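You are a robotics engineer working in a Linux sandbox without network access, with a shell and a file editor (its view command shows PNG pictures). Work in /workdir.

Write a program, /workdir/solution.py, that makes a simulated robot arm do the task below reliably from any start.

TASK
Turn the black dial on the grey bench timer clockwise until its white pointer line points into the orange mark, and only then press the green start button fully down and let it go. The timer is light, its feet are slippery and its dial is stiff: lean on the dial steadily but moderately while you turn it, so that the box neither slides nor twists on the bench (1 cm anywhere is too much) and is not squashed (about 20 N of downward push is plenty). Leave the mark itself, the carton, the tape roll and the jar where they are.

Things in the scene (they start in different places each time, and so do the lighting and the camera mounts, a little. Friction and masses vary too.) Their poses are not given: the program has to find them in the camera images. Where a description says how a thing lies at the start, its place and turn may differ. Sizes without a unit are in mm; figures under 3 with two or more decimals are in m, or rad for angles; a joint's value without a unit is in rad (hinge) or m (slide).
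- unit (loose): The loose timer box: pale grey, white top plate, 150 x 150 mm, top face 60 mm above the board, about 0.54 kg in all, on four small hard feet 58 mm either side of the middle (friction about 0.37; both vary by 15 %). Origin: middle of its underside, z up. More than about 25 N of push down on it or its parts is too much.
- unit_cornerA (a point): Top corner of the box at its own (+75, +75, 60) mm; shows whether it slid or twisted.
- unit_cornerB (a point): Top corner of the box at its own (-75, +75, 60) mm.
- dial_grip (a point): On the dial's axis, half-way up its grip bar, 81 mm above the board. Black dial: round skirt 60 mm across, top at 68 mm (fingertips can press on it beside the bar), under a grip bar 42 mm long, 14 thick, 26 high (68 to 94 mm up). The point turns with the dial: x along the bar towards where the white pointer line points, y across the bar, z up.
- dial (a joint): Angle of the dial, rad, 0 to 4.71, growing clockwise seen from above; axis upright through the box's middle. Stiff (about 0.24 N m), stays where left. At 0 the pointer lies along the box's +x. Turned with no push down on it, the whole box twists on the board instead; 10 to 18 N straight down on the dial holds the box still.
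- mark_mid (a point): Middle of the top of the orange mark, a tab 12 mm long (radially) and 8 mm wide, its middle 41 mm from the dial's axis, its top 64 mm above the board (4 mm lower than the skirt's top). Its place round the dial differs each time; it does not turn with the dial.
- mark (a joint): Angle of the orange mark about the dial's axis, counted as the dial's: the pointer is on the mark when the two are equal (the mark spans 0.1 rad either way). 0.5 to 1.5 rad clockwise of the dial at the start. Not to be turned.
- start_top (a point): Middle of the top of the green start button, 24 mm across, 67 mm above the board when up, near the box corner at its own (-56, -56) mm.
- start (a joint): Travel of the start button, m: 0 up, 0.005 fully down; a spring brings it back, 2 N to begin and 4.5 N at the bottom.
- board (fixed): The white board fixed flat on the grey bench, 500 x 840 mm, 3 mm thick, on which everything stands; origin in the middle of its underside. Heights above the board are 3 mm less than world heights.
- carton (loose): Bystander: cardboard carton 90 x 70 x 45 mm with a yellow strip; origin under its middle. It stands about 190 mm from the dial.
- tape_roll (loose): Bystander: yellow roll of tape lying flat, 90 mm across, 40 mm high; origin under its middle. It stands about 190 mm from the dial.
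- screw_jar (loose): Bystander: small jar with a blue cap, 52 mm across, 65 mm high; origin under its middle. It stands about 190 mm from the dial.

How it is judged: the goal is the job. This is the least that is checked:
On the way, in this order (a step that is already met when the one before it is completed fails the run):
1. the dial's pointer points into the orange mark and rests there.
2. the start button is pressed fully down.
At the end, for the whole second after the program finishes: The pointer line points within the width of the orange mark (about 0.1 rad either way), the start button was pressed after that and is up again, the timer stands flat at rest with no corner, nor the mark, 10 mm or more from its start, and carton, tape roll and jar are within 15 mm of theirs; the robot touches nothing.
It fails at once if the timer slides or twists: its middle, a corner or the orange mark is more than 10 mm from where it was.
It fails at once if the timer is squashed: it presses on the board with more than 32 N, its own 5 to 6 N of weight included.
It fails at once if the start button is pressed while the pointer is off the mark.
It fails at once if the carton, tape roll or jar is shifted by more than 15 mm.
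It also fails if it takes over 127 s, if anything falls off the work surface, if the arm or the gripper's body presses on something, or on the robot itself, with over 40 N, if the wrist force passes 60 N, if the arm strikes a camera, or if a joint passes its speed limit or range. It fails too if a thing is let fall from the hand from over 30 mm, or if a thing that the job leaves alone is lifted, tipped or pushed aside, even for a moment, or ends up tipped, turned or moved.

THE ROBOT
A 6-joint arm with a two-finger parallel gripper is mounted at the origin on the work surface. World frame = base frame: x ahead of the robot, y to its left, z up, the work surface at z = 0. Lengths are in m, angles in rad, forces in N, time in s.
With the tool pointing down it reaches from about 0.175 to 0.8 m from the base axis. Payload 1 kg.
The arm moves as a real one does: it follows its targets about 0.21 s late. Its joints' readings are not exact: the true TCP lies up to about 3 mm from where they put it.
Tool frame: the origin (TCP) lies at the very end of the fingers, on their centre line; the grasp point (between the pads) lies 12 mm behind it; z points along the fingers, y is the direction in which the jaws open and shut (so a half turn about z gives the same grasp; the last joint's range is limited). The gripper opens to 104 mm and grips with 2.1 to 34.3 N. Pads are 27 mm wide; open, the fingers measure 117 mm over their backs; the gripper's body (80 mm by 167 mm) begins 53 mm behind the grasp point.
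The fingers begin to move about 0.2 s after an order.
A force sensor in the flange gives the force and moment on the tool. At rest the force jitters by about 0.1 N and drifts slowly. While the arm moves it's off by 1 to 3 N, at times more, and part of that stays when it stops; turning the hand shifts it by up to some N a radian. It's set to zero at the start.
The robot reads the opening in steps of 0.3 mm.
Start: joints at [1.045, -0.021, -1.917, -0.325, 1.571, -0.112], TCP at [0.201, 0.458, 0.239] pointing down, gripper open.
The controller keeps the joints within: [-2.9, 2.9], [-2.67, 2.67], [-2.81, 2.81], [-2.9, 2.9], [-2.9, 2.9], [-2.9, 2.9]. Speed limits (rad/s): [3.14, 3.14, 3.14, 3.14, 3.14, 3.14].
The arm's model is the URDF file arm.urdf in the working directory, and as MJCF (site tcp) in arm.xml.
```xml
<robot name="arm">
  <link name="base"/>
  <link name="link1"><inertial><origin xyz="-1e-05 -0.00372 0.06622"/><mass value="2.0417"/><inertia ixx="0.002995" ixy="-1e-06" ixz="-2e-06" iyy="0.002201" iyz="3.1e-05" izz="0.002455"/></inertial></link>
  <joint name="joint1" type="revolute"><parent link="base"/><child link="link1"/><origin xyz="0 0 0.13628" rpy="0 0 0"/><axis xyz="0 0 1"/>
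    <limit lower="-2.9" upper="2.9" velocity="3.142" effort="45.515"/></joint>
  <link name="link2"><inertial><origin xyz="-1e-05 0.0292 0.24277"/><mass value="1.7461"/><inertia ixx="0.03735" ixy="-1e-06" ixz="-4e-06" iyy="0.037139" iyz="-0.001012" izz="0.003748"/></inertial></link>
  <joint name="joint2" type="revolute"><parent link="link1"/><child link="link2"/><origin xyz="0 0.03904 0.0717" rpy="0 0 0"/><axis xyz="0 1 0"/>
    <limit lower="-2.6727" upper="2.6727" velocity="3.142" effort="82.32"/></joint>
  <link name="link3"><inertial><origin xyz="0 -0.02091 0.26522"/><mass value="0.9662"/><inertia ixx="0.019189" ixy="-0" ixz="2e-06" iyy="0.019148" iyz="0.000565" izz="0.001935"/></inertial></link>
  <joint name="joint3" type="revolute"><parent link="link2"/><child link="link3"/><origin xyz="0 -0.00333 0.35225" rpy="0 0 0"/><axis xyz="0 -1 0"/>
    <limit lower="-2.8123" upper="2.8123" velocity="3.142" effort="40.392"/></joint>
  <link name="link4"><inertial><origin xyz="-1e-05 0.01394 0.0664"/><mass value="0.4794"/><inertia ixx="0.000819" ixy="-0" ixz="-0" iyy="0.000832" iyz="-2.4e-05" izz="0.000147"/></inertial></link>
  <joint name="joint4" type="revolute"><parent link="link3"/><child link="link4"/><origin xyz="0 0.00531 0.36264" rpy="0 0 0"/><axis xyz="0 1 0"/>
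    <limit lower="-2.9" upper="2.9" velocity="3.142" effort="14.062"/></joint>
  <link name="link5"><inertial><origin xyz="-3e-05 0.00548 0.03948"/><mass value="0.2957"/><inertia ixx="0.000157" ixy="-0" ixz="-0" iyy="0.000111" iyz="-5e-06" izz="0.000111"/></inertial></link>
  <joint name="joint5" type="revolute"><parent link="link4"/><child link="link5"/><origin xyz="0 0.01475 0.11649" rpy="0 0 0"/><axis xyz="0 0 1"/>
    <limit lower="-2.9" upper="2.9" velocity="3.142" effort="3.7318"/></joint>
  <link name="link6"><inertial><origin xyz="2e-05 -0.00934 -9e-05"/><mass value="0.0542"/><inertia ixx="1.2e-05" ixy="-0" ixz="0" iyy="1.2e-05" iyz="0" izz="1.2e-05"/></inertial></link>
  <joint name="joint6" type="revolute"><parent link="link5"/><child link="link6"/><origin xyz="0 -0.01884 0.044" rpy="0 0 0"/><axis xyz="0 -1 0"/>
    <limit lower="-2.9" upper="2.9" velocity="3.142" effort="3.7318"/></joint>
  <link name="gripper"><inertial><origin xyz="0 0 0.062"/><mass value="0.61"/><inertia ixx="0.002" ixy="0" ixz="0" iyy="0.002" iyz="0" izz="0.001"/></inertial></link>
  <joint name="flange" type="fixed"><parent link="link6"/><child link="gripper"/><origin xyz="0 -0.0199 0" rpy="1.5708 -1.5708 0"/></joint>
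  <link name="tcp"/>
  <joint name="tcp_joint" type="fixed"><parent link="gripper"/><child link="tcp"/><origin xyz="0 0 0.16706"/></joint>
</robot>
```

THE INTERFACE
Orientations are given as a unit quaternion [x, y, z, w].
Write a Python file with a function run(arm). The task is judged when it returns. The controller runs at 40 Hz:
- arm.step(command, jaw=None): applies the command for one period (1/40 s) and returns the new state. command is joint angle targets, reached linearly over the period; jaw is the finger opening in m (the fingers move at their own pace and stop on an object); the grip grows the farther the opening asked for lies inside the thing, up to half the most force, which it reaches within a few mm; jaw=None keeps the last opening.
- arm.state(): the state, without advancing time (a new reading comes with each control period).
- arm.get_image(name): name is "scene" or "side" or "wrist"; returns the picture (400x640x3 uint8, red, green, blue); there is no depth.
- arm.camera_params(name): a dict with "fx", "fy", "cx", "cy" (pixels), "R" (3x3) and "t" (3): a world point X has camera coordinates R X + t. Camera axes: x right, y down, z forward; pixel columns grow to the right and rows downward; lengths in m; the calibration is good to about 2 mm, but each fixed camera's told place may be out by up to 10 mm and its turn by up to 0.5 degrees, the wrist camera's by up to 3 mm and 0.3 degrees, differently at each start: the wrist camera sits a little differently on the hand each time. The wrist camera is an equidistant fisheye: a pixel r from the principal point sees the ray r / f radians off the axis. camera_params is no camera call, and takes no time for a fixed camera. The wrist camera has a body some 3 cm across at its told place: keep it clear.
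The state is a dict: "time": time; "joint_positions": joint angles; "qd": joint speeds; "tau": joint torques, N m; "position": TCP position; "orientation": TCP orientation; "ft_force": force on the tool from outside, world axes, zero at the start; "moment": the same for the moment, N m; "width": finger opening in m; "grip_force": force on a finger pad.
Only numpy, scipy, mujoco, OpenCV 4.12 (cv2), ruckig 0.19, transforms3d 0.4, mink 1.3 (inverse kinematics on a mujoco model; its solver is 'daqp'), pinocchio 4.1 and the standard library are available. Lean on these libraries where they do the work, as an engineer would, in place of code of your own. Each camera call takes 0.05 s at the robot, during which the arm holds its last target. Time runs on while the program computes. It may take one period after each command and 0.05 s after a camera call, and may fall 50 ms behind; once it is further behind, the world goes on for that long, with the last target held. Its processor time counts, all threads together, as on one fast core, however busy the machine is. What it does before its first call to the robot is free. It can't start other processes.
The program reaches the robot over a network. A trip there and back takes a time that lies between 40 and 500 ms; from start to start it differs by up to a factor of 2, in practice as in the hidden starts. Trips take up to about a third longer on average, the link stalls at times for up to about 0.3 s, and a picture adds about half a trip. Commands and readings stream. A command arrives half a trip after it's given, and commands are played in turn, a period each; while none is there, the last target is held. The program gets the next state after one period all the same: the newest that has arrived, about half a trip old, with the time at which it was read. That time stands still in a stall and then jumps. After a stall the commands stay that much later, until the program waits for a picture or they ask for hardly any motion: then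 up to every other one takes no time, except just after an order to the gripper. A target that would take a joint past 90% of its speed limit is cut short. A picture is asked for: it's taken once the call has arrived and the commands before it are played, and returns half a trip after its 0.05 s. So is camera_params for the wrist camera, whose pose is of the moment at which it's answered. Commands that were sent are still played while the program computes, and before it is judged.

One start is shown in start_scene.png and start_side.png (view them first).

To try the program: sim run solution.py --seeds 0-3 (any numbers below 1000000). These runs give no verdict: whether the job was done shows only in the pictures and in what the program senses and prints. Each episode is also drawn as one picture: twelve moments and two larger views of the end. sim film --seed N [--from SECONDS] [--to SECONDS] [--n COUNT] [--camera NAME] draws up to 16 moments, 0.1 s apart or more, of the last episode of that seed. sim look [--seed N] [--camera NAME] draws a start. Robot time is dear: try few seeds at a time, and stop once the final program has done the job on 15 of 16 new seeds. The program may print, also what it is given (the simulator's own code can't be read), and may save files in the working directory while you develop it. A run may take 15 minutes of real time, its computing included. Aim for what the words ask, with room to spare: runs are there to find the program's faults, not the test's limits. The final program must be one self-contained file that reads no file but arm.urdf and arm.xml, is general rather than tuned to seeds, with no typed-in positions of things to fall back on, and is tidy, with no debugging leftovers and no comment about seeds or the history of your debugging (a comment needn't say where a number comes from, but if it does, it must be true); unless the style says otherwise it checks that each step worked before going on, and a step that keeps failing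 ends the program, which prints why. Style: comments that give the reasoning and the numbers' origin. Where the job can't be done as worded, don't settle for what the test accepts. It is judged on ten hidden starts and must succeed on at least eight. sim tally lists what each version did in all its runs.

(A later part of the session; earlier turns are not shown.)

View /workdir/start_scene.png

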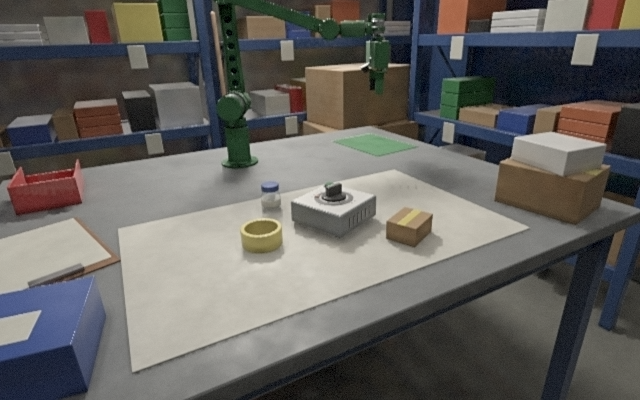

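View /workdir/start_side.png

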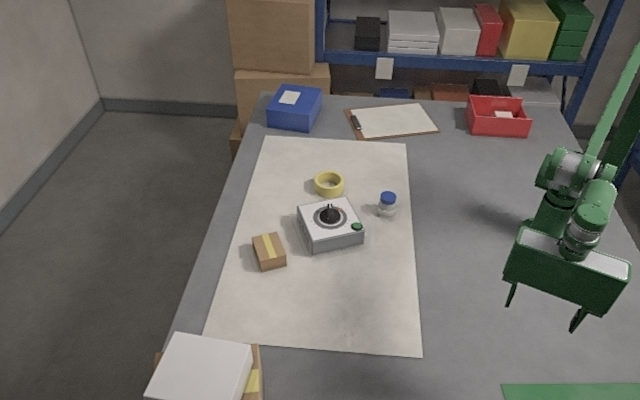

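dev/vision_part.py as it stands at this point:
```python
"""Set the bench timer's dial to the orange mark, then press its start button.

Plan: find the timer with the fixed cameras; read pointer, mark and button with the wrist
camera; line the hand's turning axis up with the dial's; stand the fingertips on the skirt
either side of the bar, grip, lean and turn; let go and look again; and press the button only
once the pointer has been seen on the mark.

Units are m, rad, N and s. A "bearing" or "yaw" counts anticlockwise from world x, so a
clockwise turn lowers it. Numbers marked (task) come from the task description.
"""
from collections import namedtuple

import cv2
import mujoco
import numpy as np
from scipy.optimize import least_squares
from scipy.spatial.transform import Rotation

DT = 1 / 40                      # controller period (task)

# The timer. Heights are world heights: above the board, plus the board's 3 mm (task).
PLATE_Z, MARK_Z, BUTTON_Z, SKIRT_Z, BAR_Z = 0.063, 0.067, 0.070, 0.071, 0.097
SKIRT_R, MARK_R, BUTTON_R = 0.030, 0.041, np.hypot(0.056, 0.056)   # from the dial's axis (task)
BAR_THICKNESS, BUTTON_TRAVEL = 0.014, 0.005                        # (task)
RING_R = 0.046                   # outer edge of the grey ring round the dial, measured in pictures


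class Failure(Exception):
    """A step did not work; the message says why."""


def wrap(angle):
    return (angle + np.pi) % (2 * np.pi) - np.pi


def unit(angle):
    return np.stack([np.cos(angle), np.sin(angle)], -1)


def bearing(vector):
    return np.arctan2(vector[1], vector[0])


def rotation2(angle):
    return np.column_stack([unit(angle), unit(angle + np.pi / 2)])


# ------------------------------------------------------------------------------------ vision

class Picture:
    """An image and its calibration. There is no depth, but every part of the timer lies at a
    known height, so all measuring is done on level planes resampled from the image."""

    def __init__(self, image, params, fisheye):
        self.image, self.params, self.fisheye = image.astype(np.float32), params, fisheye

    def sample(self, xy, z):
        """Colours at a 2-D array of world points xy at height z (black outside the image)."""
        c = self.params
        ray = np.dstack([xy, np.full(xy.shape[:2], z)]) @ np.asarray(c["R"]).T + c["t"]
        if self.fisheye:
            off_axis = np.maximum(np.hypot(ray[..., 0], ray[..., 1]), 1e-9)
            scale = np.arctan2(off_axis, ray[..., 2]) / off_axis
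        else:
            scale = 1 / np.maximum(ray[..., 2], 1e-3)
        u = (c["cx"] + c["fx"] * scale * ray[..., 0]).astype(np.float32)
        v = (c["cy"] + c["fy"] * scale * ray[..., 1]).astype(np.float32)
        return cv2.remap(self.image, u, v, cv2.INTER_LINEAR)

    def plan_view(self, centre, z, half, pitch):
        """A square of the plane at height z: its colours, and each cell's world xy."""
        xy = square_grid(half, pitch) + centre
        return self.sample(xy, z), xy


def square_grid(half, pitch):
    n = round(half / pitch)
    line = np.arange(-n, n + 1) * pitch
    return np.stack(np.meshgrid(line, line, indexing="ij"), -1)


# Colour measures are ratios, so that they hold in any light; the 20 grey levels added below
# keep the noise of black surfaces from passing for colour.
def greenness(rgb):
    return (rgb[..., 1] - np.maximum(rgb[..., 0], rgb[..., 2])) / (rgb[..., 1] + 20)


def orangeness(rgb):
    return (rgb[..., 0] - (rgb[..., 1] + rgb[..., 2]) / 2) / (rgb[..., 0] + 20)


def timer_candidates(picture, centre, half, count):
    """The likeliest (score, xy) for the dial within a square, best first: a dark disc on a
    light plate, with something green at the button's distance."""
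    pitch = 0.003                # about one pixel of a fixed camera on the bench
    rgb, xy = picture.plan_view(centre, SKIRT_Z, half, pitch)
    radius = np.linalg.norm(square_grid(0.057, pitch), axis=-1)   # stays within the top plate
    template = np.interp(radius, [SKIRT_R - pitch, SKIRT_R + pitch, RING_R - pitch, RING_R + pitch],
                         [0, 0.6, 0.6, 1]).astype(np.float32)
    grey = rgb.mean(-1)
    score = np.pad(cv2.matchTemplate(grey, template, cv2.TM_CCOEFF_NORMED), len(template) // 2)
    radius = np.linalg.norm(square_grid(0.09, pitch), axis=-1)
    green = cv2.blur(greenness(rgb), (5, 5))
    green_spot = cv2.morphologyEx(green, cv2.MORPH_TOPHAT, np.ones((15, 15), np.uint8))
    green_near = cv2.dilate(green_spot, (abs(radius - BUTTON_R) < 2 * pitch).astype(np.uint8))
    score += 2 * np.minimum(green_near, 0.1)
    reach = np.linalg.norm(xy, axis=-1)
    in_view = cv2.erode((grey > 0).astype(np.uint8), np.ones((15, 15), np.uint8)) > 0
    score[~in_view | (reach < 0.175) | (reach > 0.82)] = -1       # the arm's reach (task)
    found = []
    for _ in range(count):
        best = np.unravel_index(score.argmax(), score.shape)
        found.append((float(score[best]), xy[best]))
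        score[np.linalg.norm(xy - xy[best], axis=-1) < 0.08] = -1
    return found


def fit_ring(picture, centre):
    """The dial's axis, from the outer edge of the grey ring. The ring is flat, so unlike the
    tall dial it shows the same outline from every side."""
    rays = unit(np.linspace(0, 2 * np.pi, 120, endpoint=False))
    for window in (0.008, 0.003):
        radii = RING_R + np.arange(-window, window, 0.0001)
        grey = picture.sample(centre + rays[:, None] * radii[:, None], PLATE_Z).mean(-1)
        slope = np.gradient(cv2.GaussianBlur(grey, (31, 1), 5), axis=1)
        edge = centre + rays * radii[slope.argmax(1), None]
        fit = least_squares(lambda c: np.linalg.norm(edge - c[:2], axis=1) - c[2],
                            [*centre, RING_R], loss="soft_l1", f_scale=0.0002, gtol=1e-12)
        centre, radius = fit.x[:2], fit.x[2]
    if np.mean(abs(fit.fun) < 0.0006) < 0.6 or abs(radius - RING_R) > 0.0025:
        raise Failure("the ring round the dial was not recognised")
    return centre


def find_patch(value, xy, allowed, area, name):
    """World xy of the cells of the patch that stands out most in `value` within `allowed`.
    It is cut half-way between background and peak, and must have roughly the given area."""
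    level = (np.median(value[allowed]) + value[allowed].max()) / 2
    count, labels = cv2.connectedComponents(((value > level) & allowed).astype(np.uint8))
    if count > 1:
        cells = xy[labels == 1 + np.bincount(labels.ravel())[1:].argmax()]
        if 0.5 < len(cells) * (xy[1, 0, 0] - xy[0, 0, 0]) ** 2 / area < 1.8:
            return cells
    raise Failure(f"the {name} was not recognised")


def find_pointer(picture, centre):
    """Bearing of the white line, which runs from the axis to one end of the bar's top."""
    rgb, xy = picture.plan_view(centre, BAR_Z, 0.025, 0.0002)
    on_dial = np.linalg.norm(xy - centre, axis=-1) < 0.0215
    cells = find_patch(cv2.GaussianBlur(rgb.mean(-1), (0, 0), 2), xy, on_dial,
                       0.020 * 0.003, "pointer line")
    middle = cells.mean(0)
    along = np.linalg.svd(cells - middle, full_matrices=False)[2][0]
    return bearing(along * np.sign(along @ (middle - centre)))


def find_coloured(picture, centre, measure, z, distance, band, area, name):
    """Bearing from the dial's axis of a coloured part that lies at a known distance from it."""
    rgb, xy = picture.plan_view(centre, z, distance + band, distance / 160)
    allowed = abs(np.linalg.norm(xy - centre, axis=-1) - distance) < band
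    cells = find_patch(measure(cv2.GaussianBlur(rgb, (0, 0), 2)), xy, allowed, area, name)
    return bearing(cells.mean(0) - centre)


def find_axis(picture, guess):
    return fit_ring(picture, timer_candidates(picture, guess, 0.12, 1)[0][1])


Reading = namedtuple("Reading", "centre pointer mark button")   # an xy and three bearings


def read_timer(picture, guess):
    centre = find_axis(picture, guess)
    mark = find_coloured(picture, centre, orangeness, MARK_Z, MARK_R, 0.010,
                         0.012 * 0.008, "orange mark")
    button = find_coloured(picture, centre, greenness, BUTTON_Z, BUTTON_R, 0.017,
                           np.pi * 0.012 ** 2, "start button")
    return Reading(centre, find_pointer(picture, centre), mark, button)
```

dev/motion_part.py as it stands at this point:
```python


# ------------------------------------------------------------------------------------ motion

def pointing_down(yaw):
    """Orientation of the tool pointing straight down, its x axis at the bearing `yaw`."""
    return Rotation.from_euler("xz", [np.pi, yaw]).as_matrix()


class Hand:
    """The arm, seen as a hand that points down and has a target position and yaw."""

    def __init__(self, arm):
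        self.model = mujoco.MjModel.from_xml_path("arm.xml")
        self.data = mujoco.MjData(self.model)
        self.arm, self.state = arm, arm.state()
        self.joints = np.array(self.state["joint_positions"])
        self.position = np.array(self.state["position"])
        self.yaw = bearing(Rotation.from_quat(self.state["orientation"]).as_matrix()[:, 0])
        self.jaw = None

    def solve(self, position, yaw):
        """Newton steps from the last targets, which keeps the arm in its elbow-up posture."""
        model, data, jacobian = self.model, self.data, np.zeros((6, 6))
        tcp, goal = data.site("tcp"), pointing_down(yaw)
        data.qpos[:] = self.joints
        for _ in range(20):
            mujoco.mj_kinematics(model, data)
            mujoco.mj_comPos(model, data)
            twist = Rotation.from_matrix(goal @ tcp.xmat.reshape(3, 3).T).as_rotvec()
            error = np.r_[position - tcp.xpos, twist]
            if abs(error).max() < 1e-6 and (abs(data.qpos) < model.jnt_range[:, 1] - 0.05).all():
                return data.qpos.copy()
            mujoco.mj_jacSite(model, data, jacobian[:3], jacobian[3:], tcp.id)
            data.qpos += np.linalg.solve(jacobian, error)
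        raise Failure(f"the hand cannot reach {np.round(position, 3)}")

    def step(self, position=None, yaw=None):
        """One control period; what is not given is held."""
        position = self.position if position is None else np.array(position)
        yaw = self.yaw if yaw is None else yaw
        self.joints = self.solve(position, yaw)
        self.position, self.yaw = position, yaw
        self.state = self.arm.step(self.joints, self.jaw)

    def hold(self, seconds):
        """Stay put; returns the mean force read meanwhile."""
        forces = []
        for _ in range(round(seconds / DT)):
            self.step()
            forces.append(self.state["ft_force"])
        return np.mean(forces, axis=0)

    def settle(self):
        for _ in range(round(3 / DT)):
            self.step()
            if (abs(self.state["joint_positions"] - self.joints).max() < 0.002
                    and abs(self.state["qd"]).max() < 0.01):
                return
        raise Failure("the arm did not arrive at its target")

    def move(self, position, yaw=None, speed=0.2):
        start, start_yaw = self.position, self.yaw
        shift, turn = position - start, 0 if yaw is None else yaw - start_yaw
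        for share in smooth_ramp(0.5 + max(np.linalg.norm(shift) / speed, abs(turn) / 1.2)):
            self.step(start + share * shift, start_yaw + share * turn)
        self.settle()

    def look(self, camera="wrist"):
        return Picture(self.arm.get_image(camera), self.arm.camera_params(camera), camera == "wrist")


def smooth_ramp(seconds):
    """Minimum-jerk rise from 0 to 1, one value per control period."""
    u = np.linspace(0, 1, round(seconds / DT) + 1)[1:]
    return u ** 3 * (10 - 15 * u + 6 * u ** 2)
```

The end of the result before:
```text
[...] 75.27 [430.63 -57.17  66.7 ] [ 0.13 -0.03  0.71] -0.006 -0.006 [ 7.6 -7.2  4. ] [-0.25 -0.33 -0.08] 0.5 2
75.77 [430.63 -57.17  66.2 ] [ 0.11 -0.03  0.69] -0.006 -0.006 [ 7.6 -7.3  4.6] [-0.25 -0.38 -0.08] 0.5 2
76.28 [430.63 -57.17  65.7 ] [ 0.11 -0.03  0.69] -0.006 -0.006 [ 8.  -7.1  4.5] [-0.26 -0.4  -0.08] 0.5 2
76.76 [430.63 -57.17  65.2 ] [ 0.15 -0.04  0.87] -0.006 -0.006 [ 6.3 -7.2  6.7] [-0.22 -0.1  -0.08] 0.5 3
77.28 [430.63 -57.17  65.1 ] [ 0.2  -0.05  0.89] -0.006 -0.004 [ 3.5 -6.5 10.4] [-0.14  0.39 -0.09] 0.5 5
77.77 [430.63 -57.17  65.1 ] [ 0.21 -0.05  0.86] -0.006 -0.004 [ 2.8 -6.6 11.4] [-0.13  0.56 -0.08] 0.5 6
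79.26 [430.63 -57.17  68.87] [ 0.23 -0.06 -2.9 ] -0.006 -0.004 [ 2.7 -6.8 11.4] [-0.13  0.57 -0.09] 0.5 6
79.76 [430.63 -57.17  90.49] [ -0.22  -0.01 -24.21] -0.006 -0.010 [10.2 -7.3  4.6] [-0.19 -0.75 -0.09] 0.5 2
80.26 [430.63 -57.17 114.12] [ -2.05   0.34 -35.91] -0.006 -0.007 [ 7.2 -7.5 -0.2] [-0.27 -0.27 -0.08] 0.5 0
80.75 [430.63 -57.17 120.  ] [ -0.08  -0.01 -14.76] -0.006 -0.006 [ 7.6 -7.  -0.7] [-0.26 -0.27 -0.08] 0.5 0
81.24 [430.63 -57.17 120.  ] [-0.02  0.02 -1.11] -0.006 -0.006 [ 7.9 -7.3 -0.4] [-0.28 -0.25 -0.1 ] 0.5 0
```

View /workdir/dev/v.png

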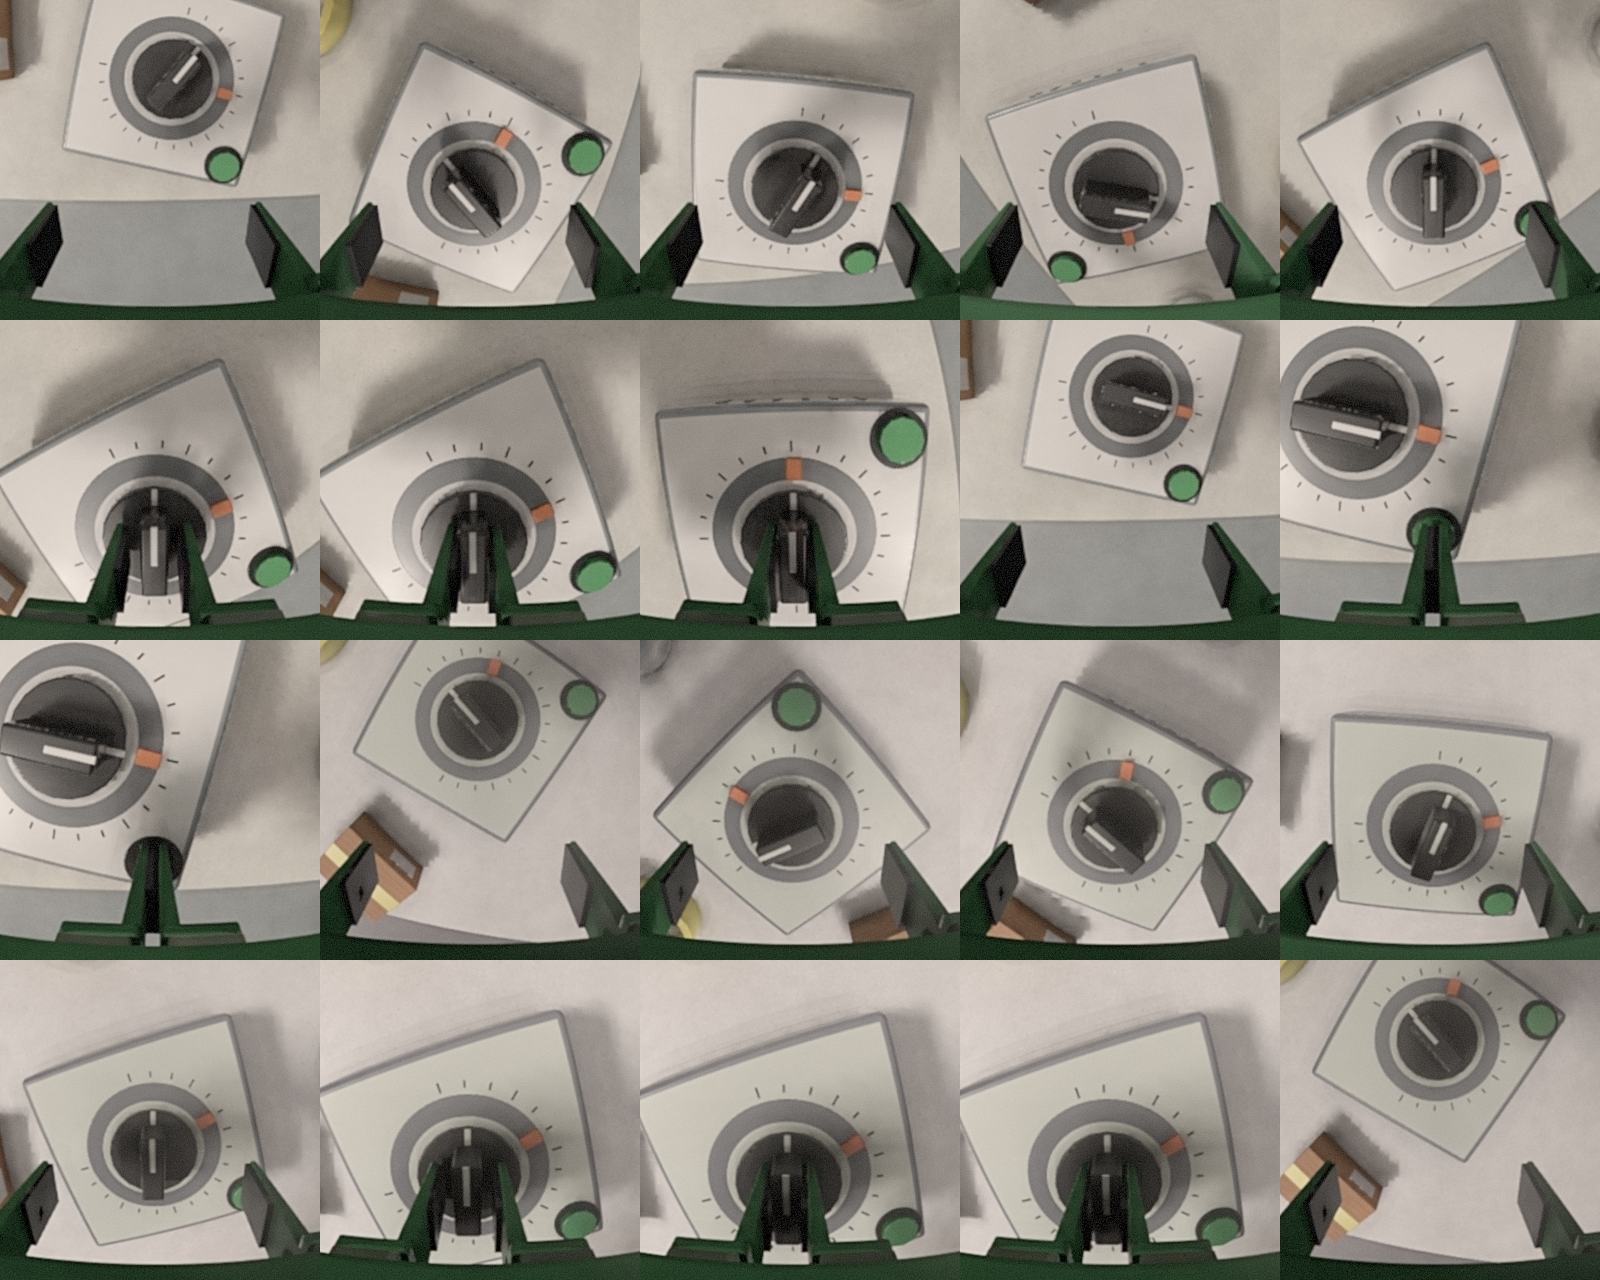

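```bash
cd /workdir; cat > dev/stiff.py <<'EOF'
import sys,pickle,cv2,numpy as np,mujoco
m=mujoco.MjModel.from_xml_path('arm.xml'); d=mujoco.MjData(m)
np.set_printoptions(suppress=True,linewidth=200,precision=3)
for f,t0,t1 in (('dev/log_188312751.pkl',31,43),('dev/log_188290469.pkl',28,40.5)):
    S=[x for x in pickle.load(open(f,'rb'))['steps'] if t0<x[2]['time']<t1]
    f0=np.mean([np.r_[s['ft_force'],s['moment']] for q,j,s in S[:30]],0); tau0=np.mean([s['tau'] for q,j,s in S[:30]],0)
    for i in range(60,len(S)-20,25):
        q=S[i-22][0]; s=S[i][2]; d.qpos[:]=q; mujoco.mj_forward(m,d); J=np.zeros((6,6)); mujoco.mj_jacSite(m,d,J[:3],J[3:],0)
        w=np.r_[s['ft_force'],s['moment']]-f0; w[3:]+=np.cross([0,0,.167],w[:3])
        print(round(s['time'],1),w,'JtF',(J.T@w)[:5],'dq',((s['joint_positions']-q)*1e3)[:5],(s['tau']-tau0)[1:4])
    print(J[:3])
EOF
python dev/stiff.py
```

```text
32.5 [-0.036  0.186 -0.073 -0.027  0.003  0.002] JtF [ 0.094  0.044 -0.058  0.024  0.01 ] dq [ 0.045 -0.084  0.032  0.092  0.012] [-0.01  -0.014 -0.003]
33.1 [-0.554  0.163  0.326 -0.036 -0.077  0.01 ] JtF [ 0.083 -0.165 -0.059 -0.016 -0.008] dq [ 0.002 -0.088  0.001  0.139 -0.058] [-0.012 -0.022 -0.009]
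33.8 [-1.438  0.163  1.802  0.016 -0.028  0.026] JtF [ 0.084 -0.722  0.063 -0.017  0.011] dq [ 0.072 -0.427  0.15  -0.038 -0.022] [ 0.727 -0.24   0.091]
34.4 [-3.583 -0.044  5.429  0.077 -0.039  0.029] JtF [-0.05  -2.234  0.526 -0.17  -0.033] dq [ 0.197 -0.859  0.499 -0.343 -0.047] [ 2.064 -0.672  0.276]
35.0 [-3.731 -0.204  5.685  0.119  0.009  0.043] JtF [-0.118 -2.291  0.517 -0.132 -0.035] dq [ 0.179 -0.872  0.477 -0.46  -0.082] [ 2.185 -0.68   0.252]
35.6 [-3.577 -0.241  6.085  0.113  0.034  0.053] JtF [-0.125 -2.487  0.729 -0.205 -0.048] dq [ 0.186 -0.843  0.518 -0.417 -0.102] [ 2.19  -0.682  0.245]
36.2 [-2.125 -0.146  5.669  0.087 -0.06   0.001] JtF [-0.106 -2.572  1.337 -0.529  0.002] dq [ 0.175 -0.407  0.393 -1.833 -0.748] [ 1.796 -0.656  0.72 ]
36.9 [-3.063  0.129  5.798  0.057 -0.109  0.005] JtF [ 0.021 -2.556  0.98  -0.403  0.008] dq [-0.07  -0.441  0.381 -1.795 -0.018] [ 1.797 -0.646  0.715]
37.5 [-2.766  0.279  5.904  0.019 -0.074  0.001] JtF [ 0.096 -2.617  1.123 -0.446  0.005] dq [-0.118 -0.39   0.375 -1.829 -0.049] [ 1.798 -0.643  0.713]
38.1 [-2.968  0.179  5.648  0.041 -0.105  0.001] JtF [ 0.043 -2.492  0.959 -0.395  0.005] dq [-0.086 -0.651  0.452 -1.517 -0.025] [ 2.109 -0.68   0.605]
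38.8 [-2.878  0.037  6.126  0.067 -0.021 -0.005] JtF [-0.033 -2.656  1.114 -0.407 -0.008] dq [-0.086 -1.021  0.441 -1.144 -0.049] [ 2.533 -0.737  0.51 ]
39.4 [-3.925  0.369  6.847  0.051  0.     0.002] JtF [ 0.123 -2.846  0.869 -0.281  0.01 ] dq [ 0.114 -1.307  0.578 -0.835 -0.606] [ 2.825 -0.8    0.455]
40.0 [-4.76   0.43   7.809  0.065  0.039 -0.007] JtF [ 0.131 -3.168  0.816 -0.224  0.006] dq [ 0.308 -1.58   0.665 -0.591 -1.032] [ 3.107 -0.836  0.396]
40.6 [-5.016  0.808  7.927  0.008  0.02  -0.009] JtF [ 0.313 -3.21   0.742 -0.205  0.021] dq [ 0.36  -1.716  0.764 -0.77  -0.969] [ 3.185 -0.891  0.426]
41.2 [-5.923  0.916  8.678  0.014  0.012 -0.012] JtF [ 0.349 -3.463  0.615 -0.145  0.024] dq [ 0.348 -1.882  0.839 -0.543 -1.094] [ 3.444 -0.922  0.384]
41.9 [-6.136  1.154  8.971 -0.041 -0.045 -0.008] JtF [ 0.468 -3.639  0.678 -0.206  0.02 ] dq [ 0.4   -1.923  0.869 -0.8   -1.058] [ 3.512 -0.96   0.429]
[[ 0.016 -0.136  0.472 -0.204  0.03   0.   ]
 [ 0.498  0.02  -0.069  0.03   0.204 -0.   ]
 [ 0.    -0.495  0.402 -0.16  -0.    -0.   ]]
29.5 [-0.104  0.211  0.07  -0.026 -0.03   0.001] JtF [ 0.148 -0.06   0.026 -0.022  0.016] dq [ 0.008 -0.039  0.041  0.005  0.028] [-0.007 -0.015 -0.005]
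30.2 [-0.262  0.158 -0.121 -0.017 -0.048 -0.007] JtF [ 0.13   0.064 -0.111  0.023  0.016] dq [ 0.012 -0.012  0.015 -0.002  0.044] [-0.018 -0.015 -0.004]
30.8 [-0.308  0.316  0.544 -0.054  0.026  0.015] JtF [ 0.257 -0.277  0.097 -0.     0.024] dq [ 0.038 -0.231  0.209 -0.041  0.026] [ 0.369 -0.176  0.038]
31.4 [-2.63  -0.243  3.888 -0.022  0.036  0.035] JtF [ 0.276 -2.077  0.552 -0.042  0.014] dq [ 0.135 -0.685  0.461 -0.14  -0.059] [ 1.947 -0.71   0.119]
32.0 [-3.98  -0.471  5.708 -0.025  0.017  0.046] JtF [ 0.346 -3.066  0.786 -0.071  0.002] dq [ 0.283 -1.079  0.654 -0.183 -0.58 ] [ 2.938 -0.997  0.174]
32.6 [-4.082 -0.653  6.009  0.001  0.017  0.045] JtF [ 0.246 -3.244  0.869 -0.097 -0.006] dq [ 0.4   -1.08   0.593 -0.193 -0.704] [ 2.949 -1.008  0.184]
33.2 [-4.198 -0.679  5.97   0.001  0.006  0.047] JtF [ 0.249 -3.213  0.811 -0.077 -0.009] dq [ 0.371 -1.056  0.636 -0.194 -0.688] [ 2.937 -1.003  0.183]
33.9 [-1.969 -0.544  6.     0.039 -0.029  0.08 ] JtF [ 0.035 -3.576  1.825 -0.58  -0.017] dq [ 1.54  -0.516  0.752 -2.054 -0.26 ] [ 2.683 -1.235  1.027]
34.5 [-1.693 -0.47   6.226  0.022  0.035  0.093] JtF [ 0.052 -3.693  1.982 -0.609 -0.017] dq [ 1.504 -0.537  0.784 -2.011 -0.248] [ 2.675 -1.24   1.021]
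35.1 [-1.451 -0.477  5.936  0.03   0.078  0.083] JtF [ 0.002 -3.499  1.914 -0.57  -0.012] dq [ 1.527 -0.521  0.807 -2.043 -0.242] [ 2.693 -1.234  1.03 ]
35.8 [-1.774 -0.574  6.124  0.059  0.034  0.09 ] JtF [-0.002 -3.621  1.901 -0.579  0.001] dq [ 1.576 -0.795  0.855 -1.743 -0.269] [ 2.995 -1.284  0.898]
36.4 [-1.881 -0.764  6.389  0.087  0.029  0.08 ] JtF [-0.115 -3.78   1.969 -0.603 -0.008] dq [ 1.573 -1.079  0.932 -1.401 -0.228] [ 3.257 -1.346  0.745]
37.0 [-2.231 -0.854  6.93   0.066  0.067  0.092] JtF [-0.107 -4.035  2.014 -0.576 -0.031] dq [ 1.572 -1.242  1.037 -1.031 -0.249] [ 3.574 -1.375  0.629]
37.7 [-3.478 -0.768  7.524  0.03  -0.008  0.077] JtF [ 0.116 -4.313  1.817 -0.488 -0.023] dq [ 1.629 -1.546  1.064 -0.809 -0.475] [ 3.816 -1.434  0.571]
38.3 [-3.321 -1.031  8.039  0.053  0.153  0.07 ] JtF [-0.077 -4.501  1.94  -0.439 -0.035] dq [ 1.69  -1.715  1.181 -0.589 -0.753] [ 4.025 -1.471  0.519]
38.9 [-3.904 -1.262  8.377  0.087  0.146  0.058] JtF [-0.145 -4.644  1.837 -0.38  -0.032] dq [ 1.777 -1.927  1.238 -0.403 -1.059] [ 4.224 -1.496  0.482]
39.5 [-4.632 -1.355  8.952  0.077  0.133  0.052] JtF [-0.101 -4.92   1.786 -0.333 -0.04 ] dq [ 1.916 -2.12   1.286 -0.202 -1.33 ] [ 4.413 -1.548  0.431]
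[[-0.149 -0.136  0.428 -0.204 -0.03   0.   ]
 [ 0.621 -0.02   0.064 -0.03   0.204  0.   ]
 [ 0.    -0.636  0.444 -0.16  -0.     0.   ]]
```

```bash
cd /workdir; python - <<'EOF'
v=open('dev/vision_part.py').read(); m=open('dev/motion_part.py').read()
a=v.index('def find_patch'); b=v.index('def find_axis')
v=v[:a]+'''def find_pointer(picture, centre):
    """Bearing of the white line, which runs from the axis to one end of the bar's top."""
    along = np.linspace(0.003, 0.018, 31)            # clear of both ends of the line

    # Roughly: the direction that is brighter than both its flanks. Glare on the skirt and the
    # light plate round it are bright too, but they are not dark on both sides.
    angles = np.linspace(-np.pi, np.pi, 180, endpoint=False)
    lines = centre + unit(angles)[:, None] * along[:, None]
    flank = 0.004 * unit(angles + np.pi / 2)[:, None]             # off the line, still on the bar
    left, middle, right = (picture.sample(lines + side * flank, BAR_Z).mean(-1) for side in (1, 0, -1))
    angle = angles[(middle - np.maximum(left, right)).mean(1).argmax()]

    # Finely: the line's own slope, which an error in the centre or the height does not change.
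    across = np.linspace(-0.004, 0.004, 81)
    for _ in range(2):
        strip = centre + along[:, None, None] * unit(angle) + across[:, None] * unit(angle + np.pi / 2)
        grey = picture.sample(strip, BAR_Z).mean(-1)
        dark, light = grey.min(1, keepdims=True), grey.max(1, keepdims=True)
        weight = np.maximum(grey - (0.6 * dark + 0.4 * light), 1e-6)
        ridge = weight @ across / weight.sum(1)
        slope, offset = np.polyfit(along, ridge, 1)
        centre = centre + offset * unit(angle + np.pi / 2)
        angle += np.arctan(slope)
    if np.median(light - 1.3 * dark) < 0 or np.std(ridge - slope * along) > 0.0004:
        raise Failure("the pointer line was not recognised")
    return angle


def find_coloured(picture, centre, measure, z, distance, band, area, name):
    """Bearing from the dial's axis of a coloured part that lies within `band` of a known
    distance from it. The part is cut out half-way between the background's colour and its own,
    and is believed only if it has about the right area, so a half-hidden one is refused."""
    pitch = distance / 160
    rgb, xy = picture.plan_view(centre, z, distance + band, pitch)
    colour = measure(cv2.GaussianBlur(rgb, (0, 0), 2))
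    allowed = abs(np.linalg.norm(xy - centre, axis=-1) - distance) < band
    level = (np.median(colour[allowed]) + colour[allowed].max()) / 2
    count, labels = cv2.connectedComponents(((colour > level) & allowed).astype(np.uint8))
    if count > 1:
        cells = xy[labels == 1 + np.bincount(labels.ravel())[1:].argmax()]
        if 0.65 < len(cells) * pitch ** 2 / area < 1.6:
            return bearing(cells.mean(0) - centre)
    raise Failure(f"the {name} was not recognised")


'''+v[b:]
v=v.replace('''measured in pictures
''','''measured in pictures

# Forces. The feet stand 82 mm from the axis, so at their worst (friction 0.31, 4.5 N of weight)
# a lean of 14 N lets them hold 0.47 N m: twice the 0.24 N m that the dial needs.
LEAN = 14.0                      # middle of the 10 to 18 N that hold the box still (task)
LEAN_MIN, PUSH_MAX = 10.0, 22.0  # 25 N is too much (task); the sensor may be 3 N out
PRESS = 9.0                      # twice the button's spring at the bottom, 4.5 N (task)
TOUCH = 3.0                      # well above the 1 N or so that the reading wanders while creeping

# N m/rad. Joints 2 to 4: from their deflection while pressing on the dial. The other three
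# carry almost none of a downward push, and are scaled from these by their torque limits.
JOINT_STIFFNESS = np.array([1400, 2400, 1300, 330, 100, 100])

ON_MARK = 0.04                   # the mark spans 0.1 either way (task); the rest is left as margin
LOOK_Z, HOVER_Z = 0.150, 0.115   # fingertip heights: whole timer in view; 18 mm clear of the bar
JAW_OPEN = 0.104                 # fully open (task), which takes the fingers out of the view
JAW_STRADDLE = 0.028             # 7 mm clear either side of the bar, tips still over the skirt
JAW_GRIP = 0.004                 # far inside the bar: 0.24 N m over 27 mm pads needs 9 N of grip
TRIES = 3
LAST_TURN_START = 80.0           # leaves time for one more turn and the press within 127 s (task)
''',1)

m=m.replace('''has a target position and yaw."""''','''has a target position, yaw and push."""''')
m=m.replace('''        self.jaw = None
''','''        self.jaw = JAW_OPEN
        self.push = np.zeros(3)          # force to exert on whatever holds the hand at its target
''')
m=m.replace('''        """Newton steps from the last targets, which keeps the arm in its elbow-up posture."""''','''        """Joint targets, by Newton steps from the last ones, which keeps the arm's posture.

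        The joints give like springs, so just aiming lower would also shove the box away from
        the robot, with some 60 % of the downward force: more than its feet can hold. So each
        joint is instead aimed past its place by as much as the wanted push will bend it back."""''')
m=m.replace('''            if abs(error).max() < 1e-6 and (abs(data.qpos) < model.jnt_range[:, 1] - 0.05).all():
                return data.qpos.copy()
            mujoco.mj_jacSite(model, data, jacobian[:3], jacobian[3:], tcp.id)
''','''            mujoco.mj_jacSite(model, data, jacobian[:3], jacobian[3:], tcp.id)
            if abs(error).max() < 1e-6 and (abs(data.qpos) < model.jnt_range[:, 1] - 0.05).all():
                return data.qpos + jacobian[:3].T @ self.push / JOINT_STIFFNESS
''')
m=m.replace('''    def settle(self):
''','''    def settle(self):
        """Wait for the readings to show the arm at rest on target: the link's delay is unknown."""
''')
m=m.replace('''    def move(self, position, yaw=None, speed=0.2):
''','''    def glide(self, position, yaw=None, speed=0.2):
        """Send a straight move. At a mean 1.2 rad/s the turn peaks at 2.25, the limit being 3.14."""
''').replace('''start_yaw + share * turn)
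        self.settle()
''','''start_yaw + share * turn)

    def move(self, position, yaw=None, speed=0.2):
        self.glide(position, yaw, speed)
        self.settle()

    def set_jaw(self, opening, expected=None):
        """Order an opening, and wait until the fingers stand at it or at the `expected` width."""
        self.jaw = opening
        expected = opening if expected is None else expected
        steady = 0
        for _ in range(round(3 / DT)):
            self.step()
            steady = steady + DT if abs(self.state["width"] - expected) < 0.002 else 0
            if steady > 0.35:            # longer than a stall of the link (task)
                return
        raise Failure(f"the fingers stand at {self.state['width'] * 1e3:.0f} mm, not {expected * 1e3:.0f}")

    def withdraw(self):
        """Take the push off gently, then rise straight up, clear of the timer."""
        push = self.push
        for share in smooth_ramp(0.8):
            self.push = (1 - share) * push
            self.step()
        self.move(np.r_[self.position[:2], max(self.position[2], HOVER_Z)], speed=0.06)
''')
m=m.replace('''        return Picture(self.arm.get_image(camera), self.arm.camera_params(camera), camera == "wrist")''','''        image = self.arm.get_image(camera)
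        return Picture(image, self.arm.camera_params(camera), fisheye=camera == "wrist")''')
t='''

class Lean:
    """Keeps the hand pushing straight down with a given force on what it stands on.
    `idle(yaw)` is what the force sensor reads at that yaw when nothing is touched."""

    GAIN = 0.5       # 1/s; an integrator is stable up to 1.57 / delay, and the delay nears 1.2 s

    def __init__(self, hand, force, idle):
        self.hand, self.force, self.idle = hand, force, idle
        self.felt = np.zeros(3)          # force on the hand, smoothed over about 0.1 s

    def feel(self):
        state = self.hand.state
        self.felt += 0.25 * (state["ft_force"] - self.idle(yaw_of(state)) - self.felt)
        if self.felt[2] > PUSH_MAX:
            raise Failure(f"the push on the timer rose to {self.felt[2]:.0f} N")

    def step(self, yaw=None):
        """One period of feedback. The push is bounded, sideways to about 1 mm of the arm's
        give, so that a false reading can neither drag nor squash the box."""
        push = self.hand.push + self.GAIN * DT * (self.felt - [0, 0, self.force])
        self.hand.push = np.clip(push, [-3, -3, -self.force - 9], [3, 3, 0])
        self.hand.step(yaw=yaw)
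        self.feel()

    def build_up(self):
        """Ramp the push up, give the readings time to arrive, then trim it by feedback."""
        for share in np.r_[smooth_ramp(1.5), np.ones(round(0.7 / DT))]:
            self.hand.push = np.array([0, 0, -share * self.force])
            self.hand.step()
            self.feel()
        steady = 0
        for _ in range(round(6 / DT)):
            self.step()
            steady = steady + DT if abs(self.felt[2] - self.force) < 1.5 else 0
            if steady > 0.6:
                return
        raise Failure(f"the push came to {self.felt[2]:.1f} N, not {self.force:.0f}")


# ----------------------------------------------------------------------------------- the job

def inspect(hand, centre):
    """Read the timer from nearly straight above; if that fails, from another side."""
    for side in (0, 0.9, -0.9):
        yaw = bearing(centre) + side
        # The camera sits 84 mm ahead of the fingers and tilts back. With the fingers 50 mm
        # short of the dial, the button is in view whichever corner it is at.
        hand.jaw = JAW_OPEN
        hand.move(np.r_[centre - 0.05 * unit(yaw), LOOK_Z], yaw)
        try:
            return read_timer(hand.look(), centre)
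        except Failure as why:
            print(f"Looking again: {why}.")
    raise Failure("the timer could not be read from any of three sides")


def find_timer(hand):
    """Inspect the likeliest places, first the one that both fixed cameras agree on."""
    in_front = np.array([0.45, 0]), 0.5              # a square that covers the bench ahead
    found = [candidate for camera in ("side", "scene")
             for candidate in timer_candidates(hand.look(camera), *in_front, count=3)]

    def support(candidate):
        return sum(score for score, xy in found if np.linalg.norm(xy - candidate[1]) < 0.05)

    for _, place in sorted(found, key=support, reverse=True)[:TRIES]:
        try:
            return inspect(hand, place)
        except Failure as why:
            print(f"Nothing usable at {place.round(2)}: {why}.")
    raise Failure("the timer was not found")


def plan_turn(reading):
    """The clockwise turn still needed, and the hand's yaw half-way through it. Of the two ways
    to hold the bar, take the one nearer the middle of the last joint's range."""
    turn = wrap(reading.pointer - reading.mark)
    ahead = bearing(reading.centre)
    return turn, ahead + wrap(2 * (reading.pointer - turn / 2 - ahead)) / 2


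def split_by_yaw(yaws, vectors):
    """Fit level vectors as `fixed + rotation2(yaw) @ turning`; also gives the worst misfit."""
    design = np.vstack([np.c_[np.eye(2), rotation2(yaw)] for yaw in yaws])
    fit = np.linalg.lstsq(design, np.ravel(vectors), rcond=None)[0]
    return fit[:2], fit[2:], abs(design @ fit - np.ravel(vectors)).max()


def rehearse(hand, reading):
    """Go through the widest possible turn (1.5 rad, task) in the air, just above the dial.

    Camera and joint errors come to several mm, and a hand that far off the dial's axis would
    drag the box round. But the camera's error turns with the hand while the dial stays put, so
    three views tell them apart. The force sensor's offset turns with the hand as well.
    Returns the hand's xy on the dial's axis, and that offset."""
    yaws = plan_turn(reading)[1] + np.array([-0.75, 0, 0.75])
    for _ in range(2):
        centres, forces = [], []
        try:
            for yaw in yaws:
                hand.move(np.r_[reading.centre, HOVER_Z], yaw)
                centres.append(fit_ring(hand.look(), reading.centre))
                forces.append(hand.hold(0.2)[:2])
            axis, _, misfit = split_by_yaw(yaws, centres)
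            if misfit > 0.001:
                raise Failure(f"the views of the dial disagree by {misfit * 1e3:.1f} mm")
            return axis, split_by_yaw(yaws, forces)[1]
        except Failure as why:
            print(f"Rehearsal failed: {why}.")
            yaws = yaws[::-1]
    raise Failure("the dial's axis could not be measured")


def land_on_skirt(hand, idle_z):
    """Creep down until the fingertips stand on the skirt, and aim the hand at just that height.
    At 1.2 mm/s even the longest delay lets it run on by only 1.5 mm, which makes about 10 N."""
    while hand.position[2] > SKIRT_Z - 0.006:        # the TCP is within 3 mm of its reading (task)
        hand.step(hand.position - [0, 0, 0.0012 * DT])
        if hand.state["ft_force"][2] - idle_z > TOUCH:
            height = hand.state["position"][2]
            if hand.hold(0.2)[2] - idle_z > TOUCH:   # not just a spike
                hand.glide(np.r_[hand.position[:2], height])
                return height
    raise Failure("the fingertips did not meet the dial's skirt")


def turn_dial(hand, reading, axis, sensor_offset):
    """Grip the bar, lean, and turn the pointer to the mark; always ends clear of the dial.
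    Returns the height at which the arm felt the skirt."""
    turn, half_way = plan_turn(reading)
    start = half_way + turn / 2
    hand.jaw = JAW_STRADDLE
    hand.move(np.r_[axis, HOVER_Z], start)
    hand.set_jaw(JAW_STRADDLE)
    try:
        hand.move(np.r_[axis, SKIRT_Z + 0.005], speed=0.04)
        hand.hold(0.2)
        tare = hand.hold(0.4)

        def idle(yaw):
            return tare + np.r_[(rotation2(yaw) - rotation2(start)) @ sensor_offset, 0]

        skirt_z = land_on_skirt(hand, tare[2])
        hand.set_jaw(JAW_GRIP, expected=BAR_THICKNESS)
        lean = Lean(hand, LEAN, idle)
        lean.build_up()
        turn += 0.01 * np.sign(turn)                 # the dial was measured to trail by this much
        # The last second lets the arm, which runs late, finish the turn under the full lean.
        for share in np.r_[smooth_ramp(1.5 + 3 * abs(turn)), np.ones(round(1 / DT))]:
            lean.step(start - share * turn)
            if lean.felt[2] < LEAN_MIN:
                raise Failure(f"the lean fell to {lean.felt[2]:.1f} N")
        return skirt_z
    finally:
        # Open while still leaning, or the twist left in the grip would turn the unloaded box.
        hand.jaw = JAW_STRADDLE
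        hand.hold(0.3)
        hand.withdraw()


def set_dial(hand):
    """Turn until the pointer is seen on the mark with the hand off it.
    Returns where the hand will meet the top of the start button."""
    first = reading = find_timer(hand)
    view_yaw = hand.yaw
    axis, sensor_offset = rehearse(hand, reading)
    view_error = rotation2(-view_yaw) @ (reading.centre - axis)   # the same in every inspection
    first_axis, skirt_z = axis, None
    for _ in range(TRIES):
        if hand.state["time"] > LAST_TURN_START:
            raise Failure("no time is left to bring the pointer onto the mark")
        try:
            skirt_z = turn_dial(hand, reading, axis, sensor_offset)
        except Failure as why:
            print(f"Turn broken off: {why}.")
        reading = inspect(hand, reading.centre)
        axis = reading.centre - rotation2(hand.yaw) @ view_error
        error = plan_turn(reading)[0]
        moved = (np.linalg.norm(axis - first_axis)                # the most a corner can have moved
                 + np.hypot(0.075, 0.075) * abs(wrap(reading.button - first.button)))
        print(f"Pointer {error:+.3f} rad short of the mark; timer moved about {moved * 1e3:.1f} mm.")
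        if moved > 0.010:                                         # (task)
            raise Failure("the timer has slid on the bench")
        if abs(error) < ON_MARK and skirt_z is not None:
            # Taken relative to the dial, so that the arm's own position error drops out.
            return np.r_[axis + BUTTON_R * unit(reading.button), skirt_z + BUTTON_Z - SKIRT_Z]
    raise Failure(f"the pointer is still off the mark after {TRIES} turns")


def press_button(hand, top):
    """Press with shut fingers. The button is fully down when it bears much more than its spring
    can, with the fingertips a full travel below its top (and not, say, caught on its rim)."""
    hand.jaw = 0.0
    hand.move(np.r_[top[:2], HOVER_Z])
    hand.set_jaw(0.0)
    for _ in range(2):
        try:
            hand.move(top + [0, 0, 0.004], speed=0.04)
            hand.hold(0.2)
            tare = hand.hold(0.4)
            hand.glide(top - [0, 0, BUTTON_TRAVEL], speed=0.008)
            lean = Lean(hand, PRESS, lambda yaw: tare)
            lean.build_up()
            depth = top[2] - hand.state["position"][2]
            if abs(depth - BUTTON_TRAVEL) > 0.0012:
                raise Failure(f"the fingers stopped {depth * 1e3:.1f} mm down")
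            print(f"Button pressed {depth * 1e3:.1f} mm down with {lean.felt[2]:.1f} N.")
            return
        except Failure as why:
            print(f"Press failed: {why}.")
        finally:
            hand.withdraw()
    raise Failure("the start button could not be pressed fully down")


def run(arm):
    cv2.setNumThreads(1)             # processor time is charged over all threads (task)
    hand = Hand(arm)
    try:
        press_button(hand, set_dial(hand))
        print("Done.")
    except Failure as why:
        print(f"Stopped: {why}.")
'''
m=m.replace('''bearing(Rotation.from_quat(self.state["orientation"]).as_matrix()[:, 0])''','yaw_of(self.state)').replace('''class Hand:''','''def yaw_of(state):
    return bearing(Rotation.from_quat(state["orientation"]).as_matrix()[:, 0])


class Hand:''')
open('solution.py','w').write(v+m+t)
EOF
cat > dev/t2.py <<'EOF'
import sys,pickle; sys.path.insert(0,'.')
from solution import *
for f,g in (('dev/log_188312751.pkl',(.497,-.016)),('dev/log_188290469.pkl',(.62,.15))):
    for n,im,c,i in pickle.load(open(f,'rb'))['pics'][1:]:
        p=Picture(im,c,True)
        try:
            ce=fit_ring(p,np.array(g)); print(ce.round(4),round(find_pointer(p,ce),3),end=' '); print(np.round(read_timer(p,np.array(g))[1:],3))
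        except Failure as e: print(e)
EOF
python dev/t2.py; cat solution.py dev/rec_part.py > rec.py; sim run rec.py --seeds 1-3
```

```text
[ 0.4975 -0.0162] -0.68 [-0.68  -1.835 -2.592]
[ 0.4972 -0.0142] -0.679 [-0.679 -1.821 -2.567]
[ 0.4962 -0.0164] -0.68 [-0.68  -1.806 -2.577]
[ 0.4978 -0.0181] -0.679 [-0.679 -1.833 -2.606]
[ 0.4964 -0.0151] -0.686 the start button was not recognised
[ 0.4961 -0.0155] -0.685 the start button was not recognised
[ 0.4971 -0.0151] -0.677 the start button was not recognised
[ 0.4994 -0.0138] -1.832 the start button was not recognised
[ 0.499  -0.0159] -1.825 [-1.825 -1.834 -2.595]
[ 0.4985 -0.0154] -1.823 [-1.823 -1.824 -2.606]
[ 0.4985 -0.0155] -1.822 the start button was not recognised
[0.6202 0.1509] 0.962 [ 0.962 -0.055 -1.103]
[0.6224 0.1511] 0.965 [ 0.965 -0.07  -1.103]
[0.6194 0.1507] 0.961 [ 0.961 -0.054 -1.094]
[0.6188 0.1477] 0.96 [ 0.96  -0.029 -1.09 ]
[0.6186 0.1487] 0.969 the start button was not recognised
[0.6185 0.1484] 0.954 the start button was not recognised
[0.6182 0.1483] 0.961 the start button was not recognised
[0.6183 0.1484] 0.958 the start button was not recognised
[0.62   0.1515] 0.959 [ 0.959 -0.055 -1.103]
seed 1: ran (89.35 s, 0.12 s of it while the program computed)
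  peaks (forces smoothed over 0.04 s; joint_speed as a share of its limit): {'wrist_N': 17.0, 'joint_speed': 0.36}
  printed:
    Turn broken off: the push came to 9.0 N, not 14.
    Pointer +1.015 rad short of the mark; timer moved about 1.4 mm.
    Turn broken off: the push came to 9.7 N, not 14.
    Pointer +1.010 rad short of the mark; timer moved about 3.1 mm.
    Turn broken off: the push came to 8.8 N, not 14.
    Pointer +1.011 rad short of the mark; timer moved about 4.4 mm.
    Stopped: the pointer is still off the mark after 3 turns.
    dev/log_188515531.pkl
seed 2: ran (91.08 s, 0.17 s of it while the program computed)
  peaks (forces smoothed over 0.04 s; joint_speed as a share of its limit): {'wrist_N': 20.96, 'joint_speed': 0.52}
  printed:
    Turn broken off: the push came to 11.1 N, not 14.
    Pointer +1.115 rad short of the mark; timer moved about 1.3 mm.
    Turn broken off: the push came to 8.2 N, not 14.
    Pointer +1.114 rad short of the mark; timer moved about 1.5 mm.
    Turn broken off: the push came to 9.4 N, not 14.
    Pointer +1.115 rad short of the mark; timer moved about 1.7 mm.
    Stopped: the pointer is still off the mark after 3 turns.
    dev/log_188520093.pkl
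seed 3: ran (88.63 s, 0.12 s of it while the program computed)
  peaks (forces smoothed over 0.04 s; joint_speed as a share of its limit): {'wrist_N': 15.17, 'joint_speed': 0.36}
  printed:
    Turn broken off: the push came to 9.7 N, not 14.
    Pointer +1.087 rad short of the mark; timer moved about 1.3 mm.
    Turn broken off: the push came to 9.7 N, not 14.
    Pointer +1.086 rad short of the mark; timer moved about 2.4 mm.
    Turn broken off: the push came to 9.6 N, not 14.
    Pointer +1.086 rad short of the mark; timer moved about 3.3 mm.
    Stopped: the pointer is still off the mark after 3 turns.
    dev/log_188515490.pkl
seed 1 drawn, picture: /workdir/pics/film_7_1.png
seed 2 drawn, picture: /workdir/pics/film_7_2.png
seed 3 drawn, picture: /workdir/pics/film_7_3.png
3 run
```

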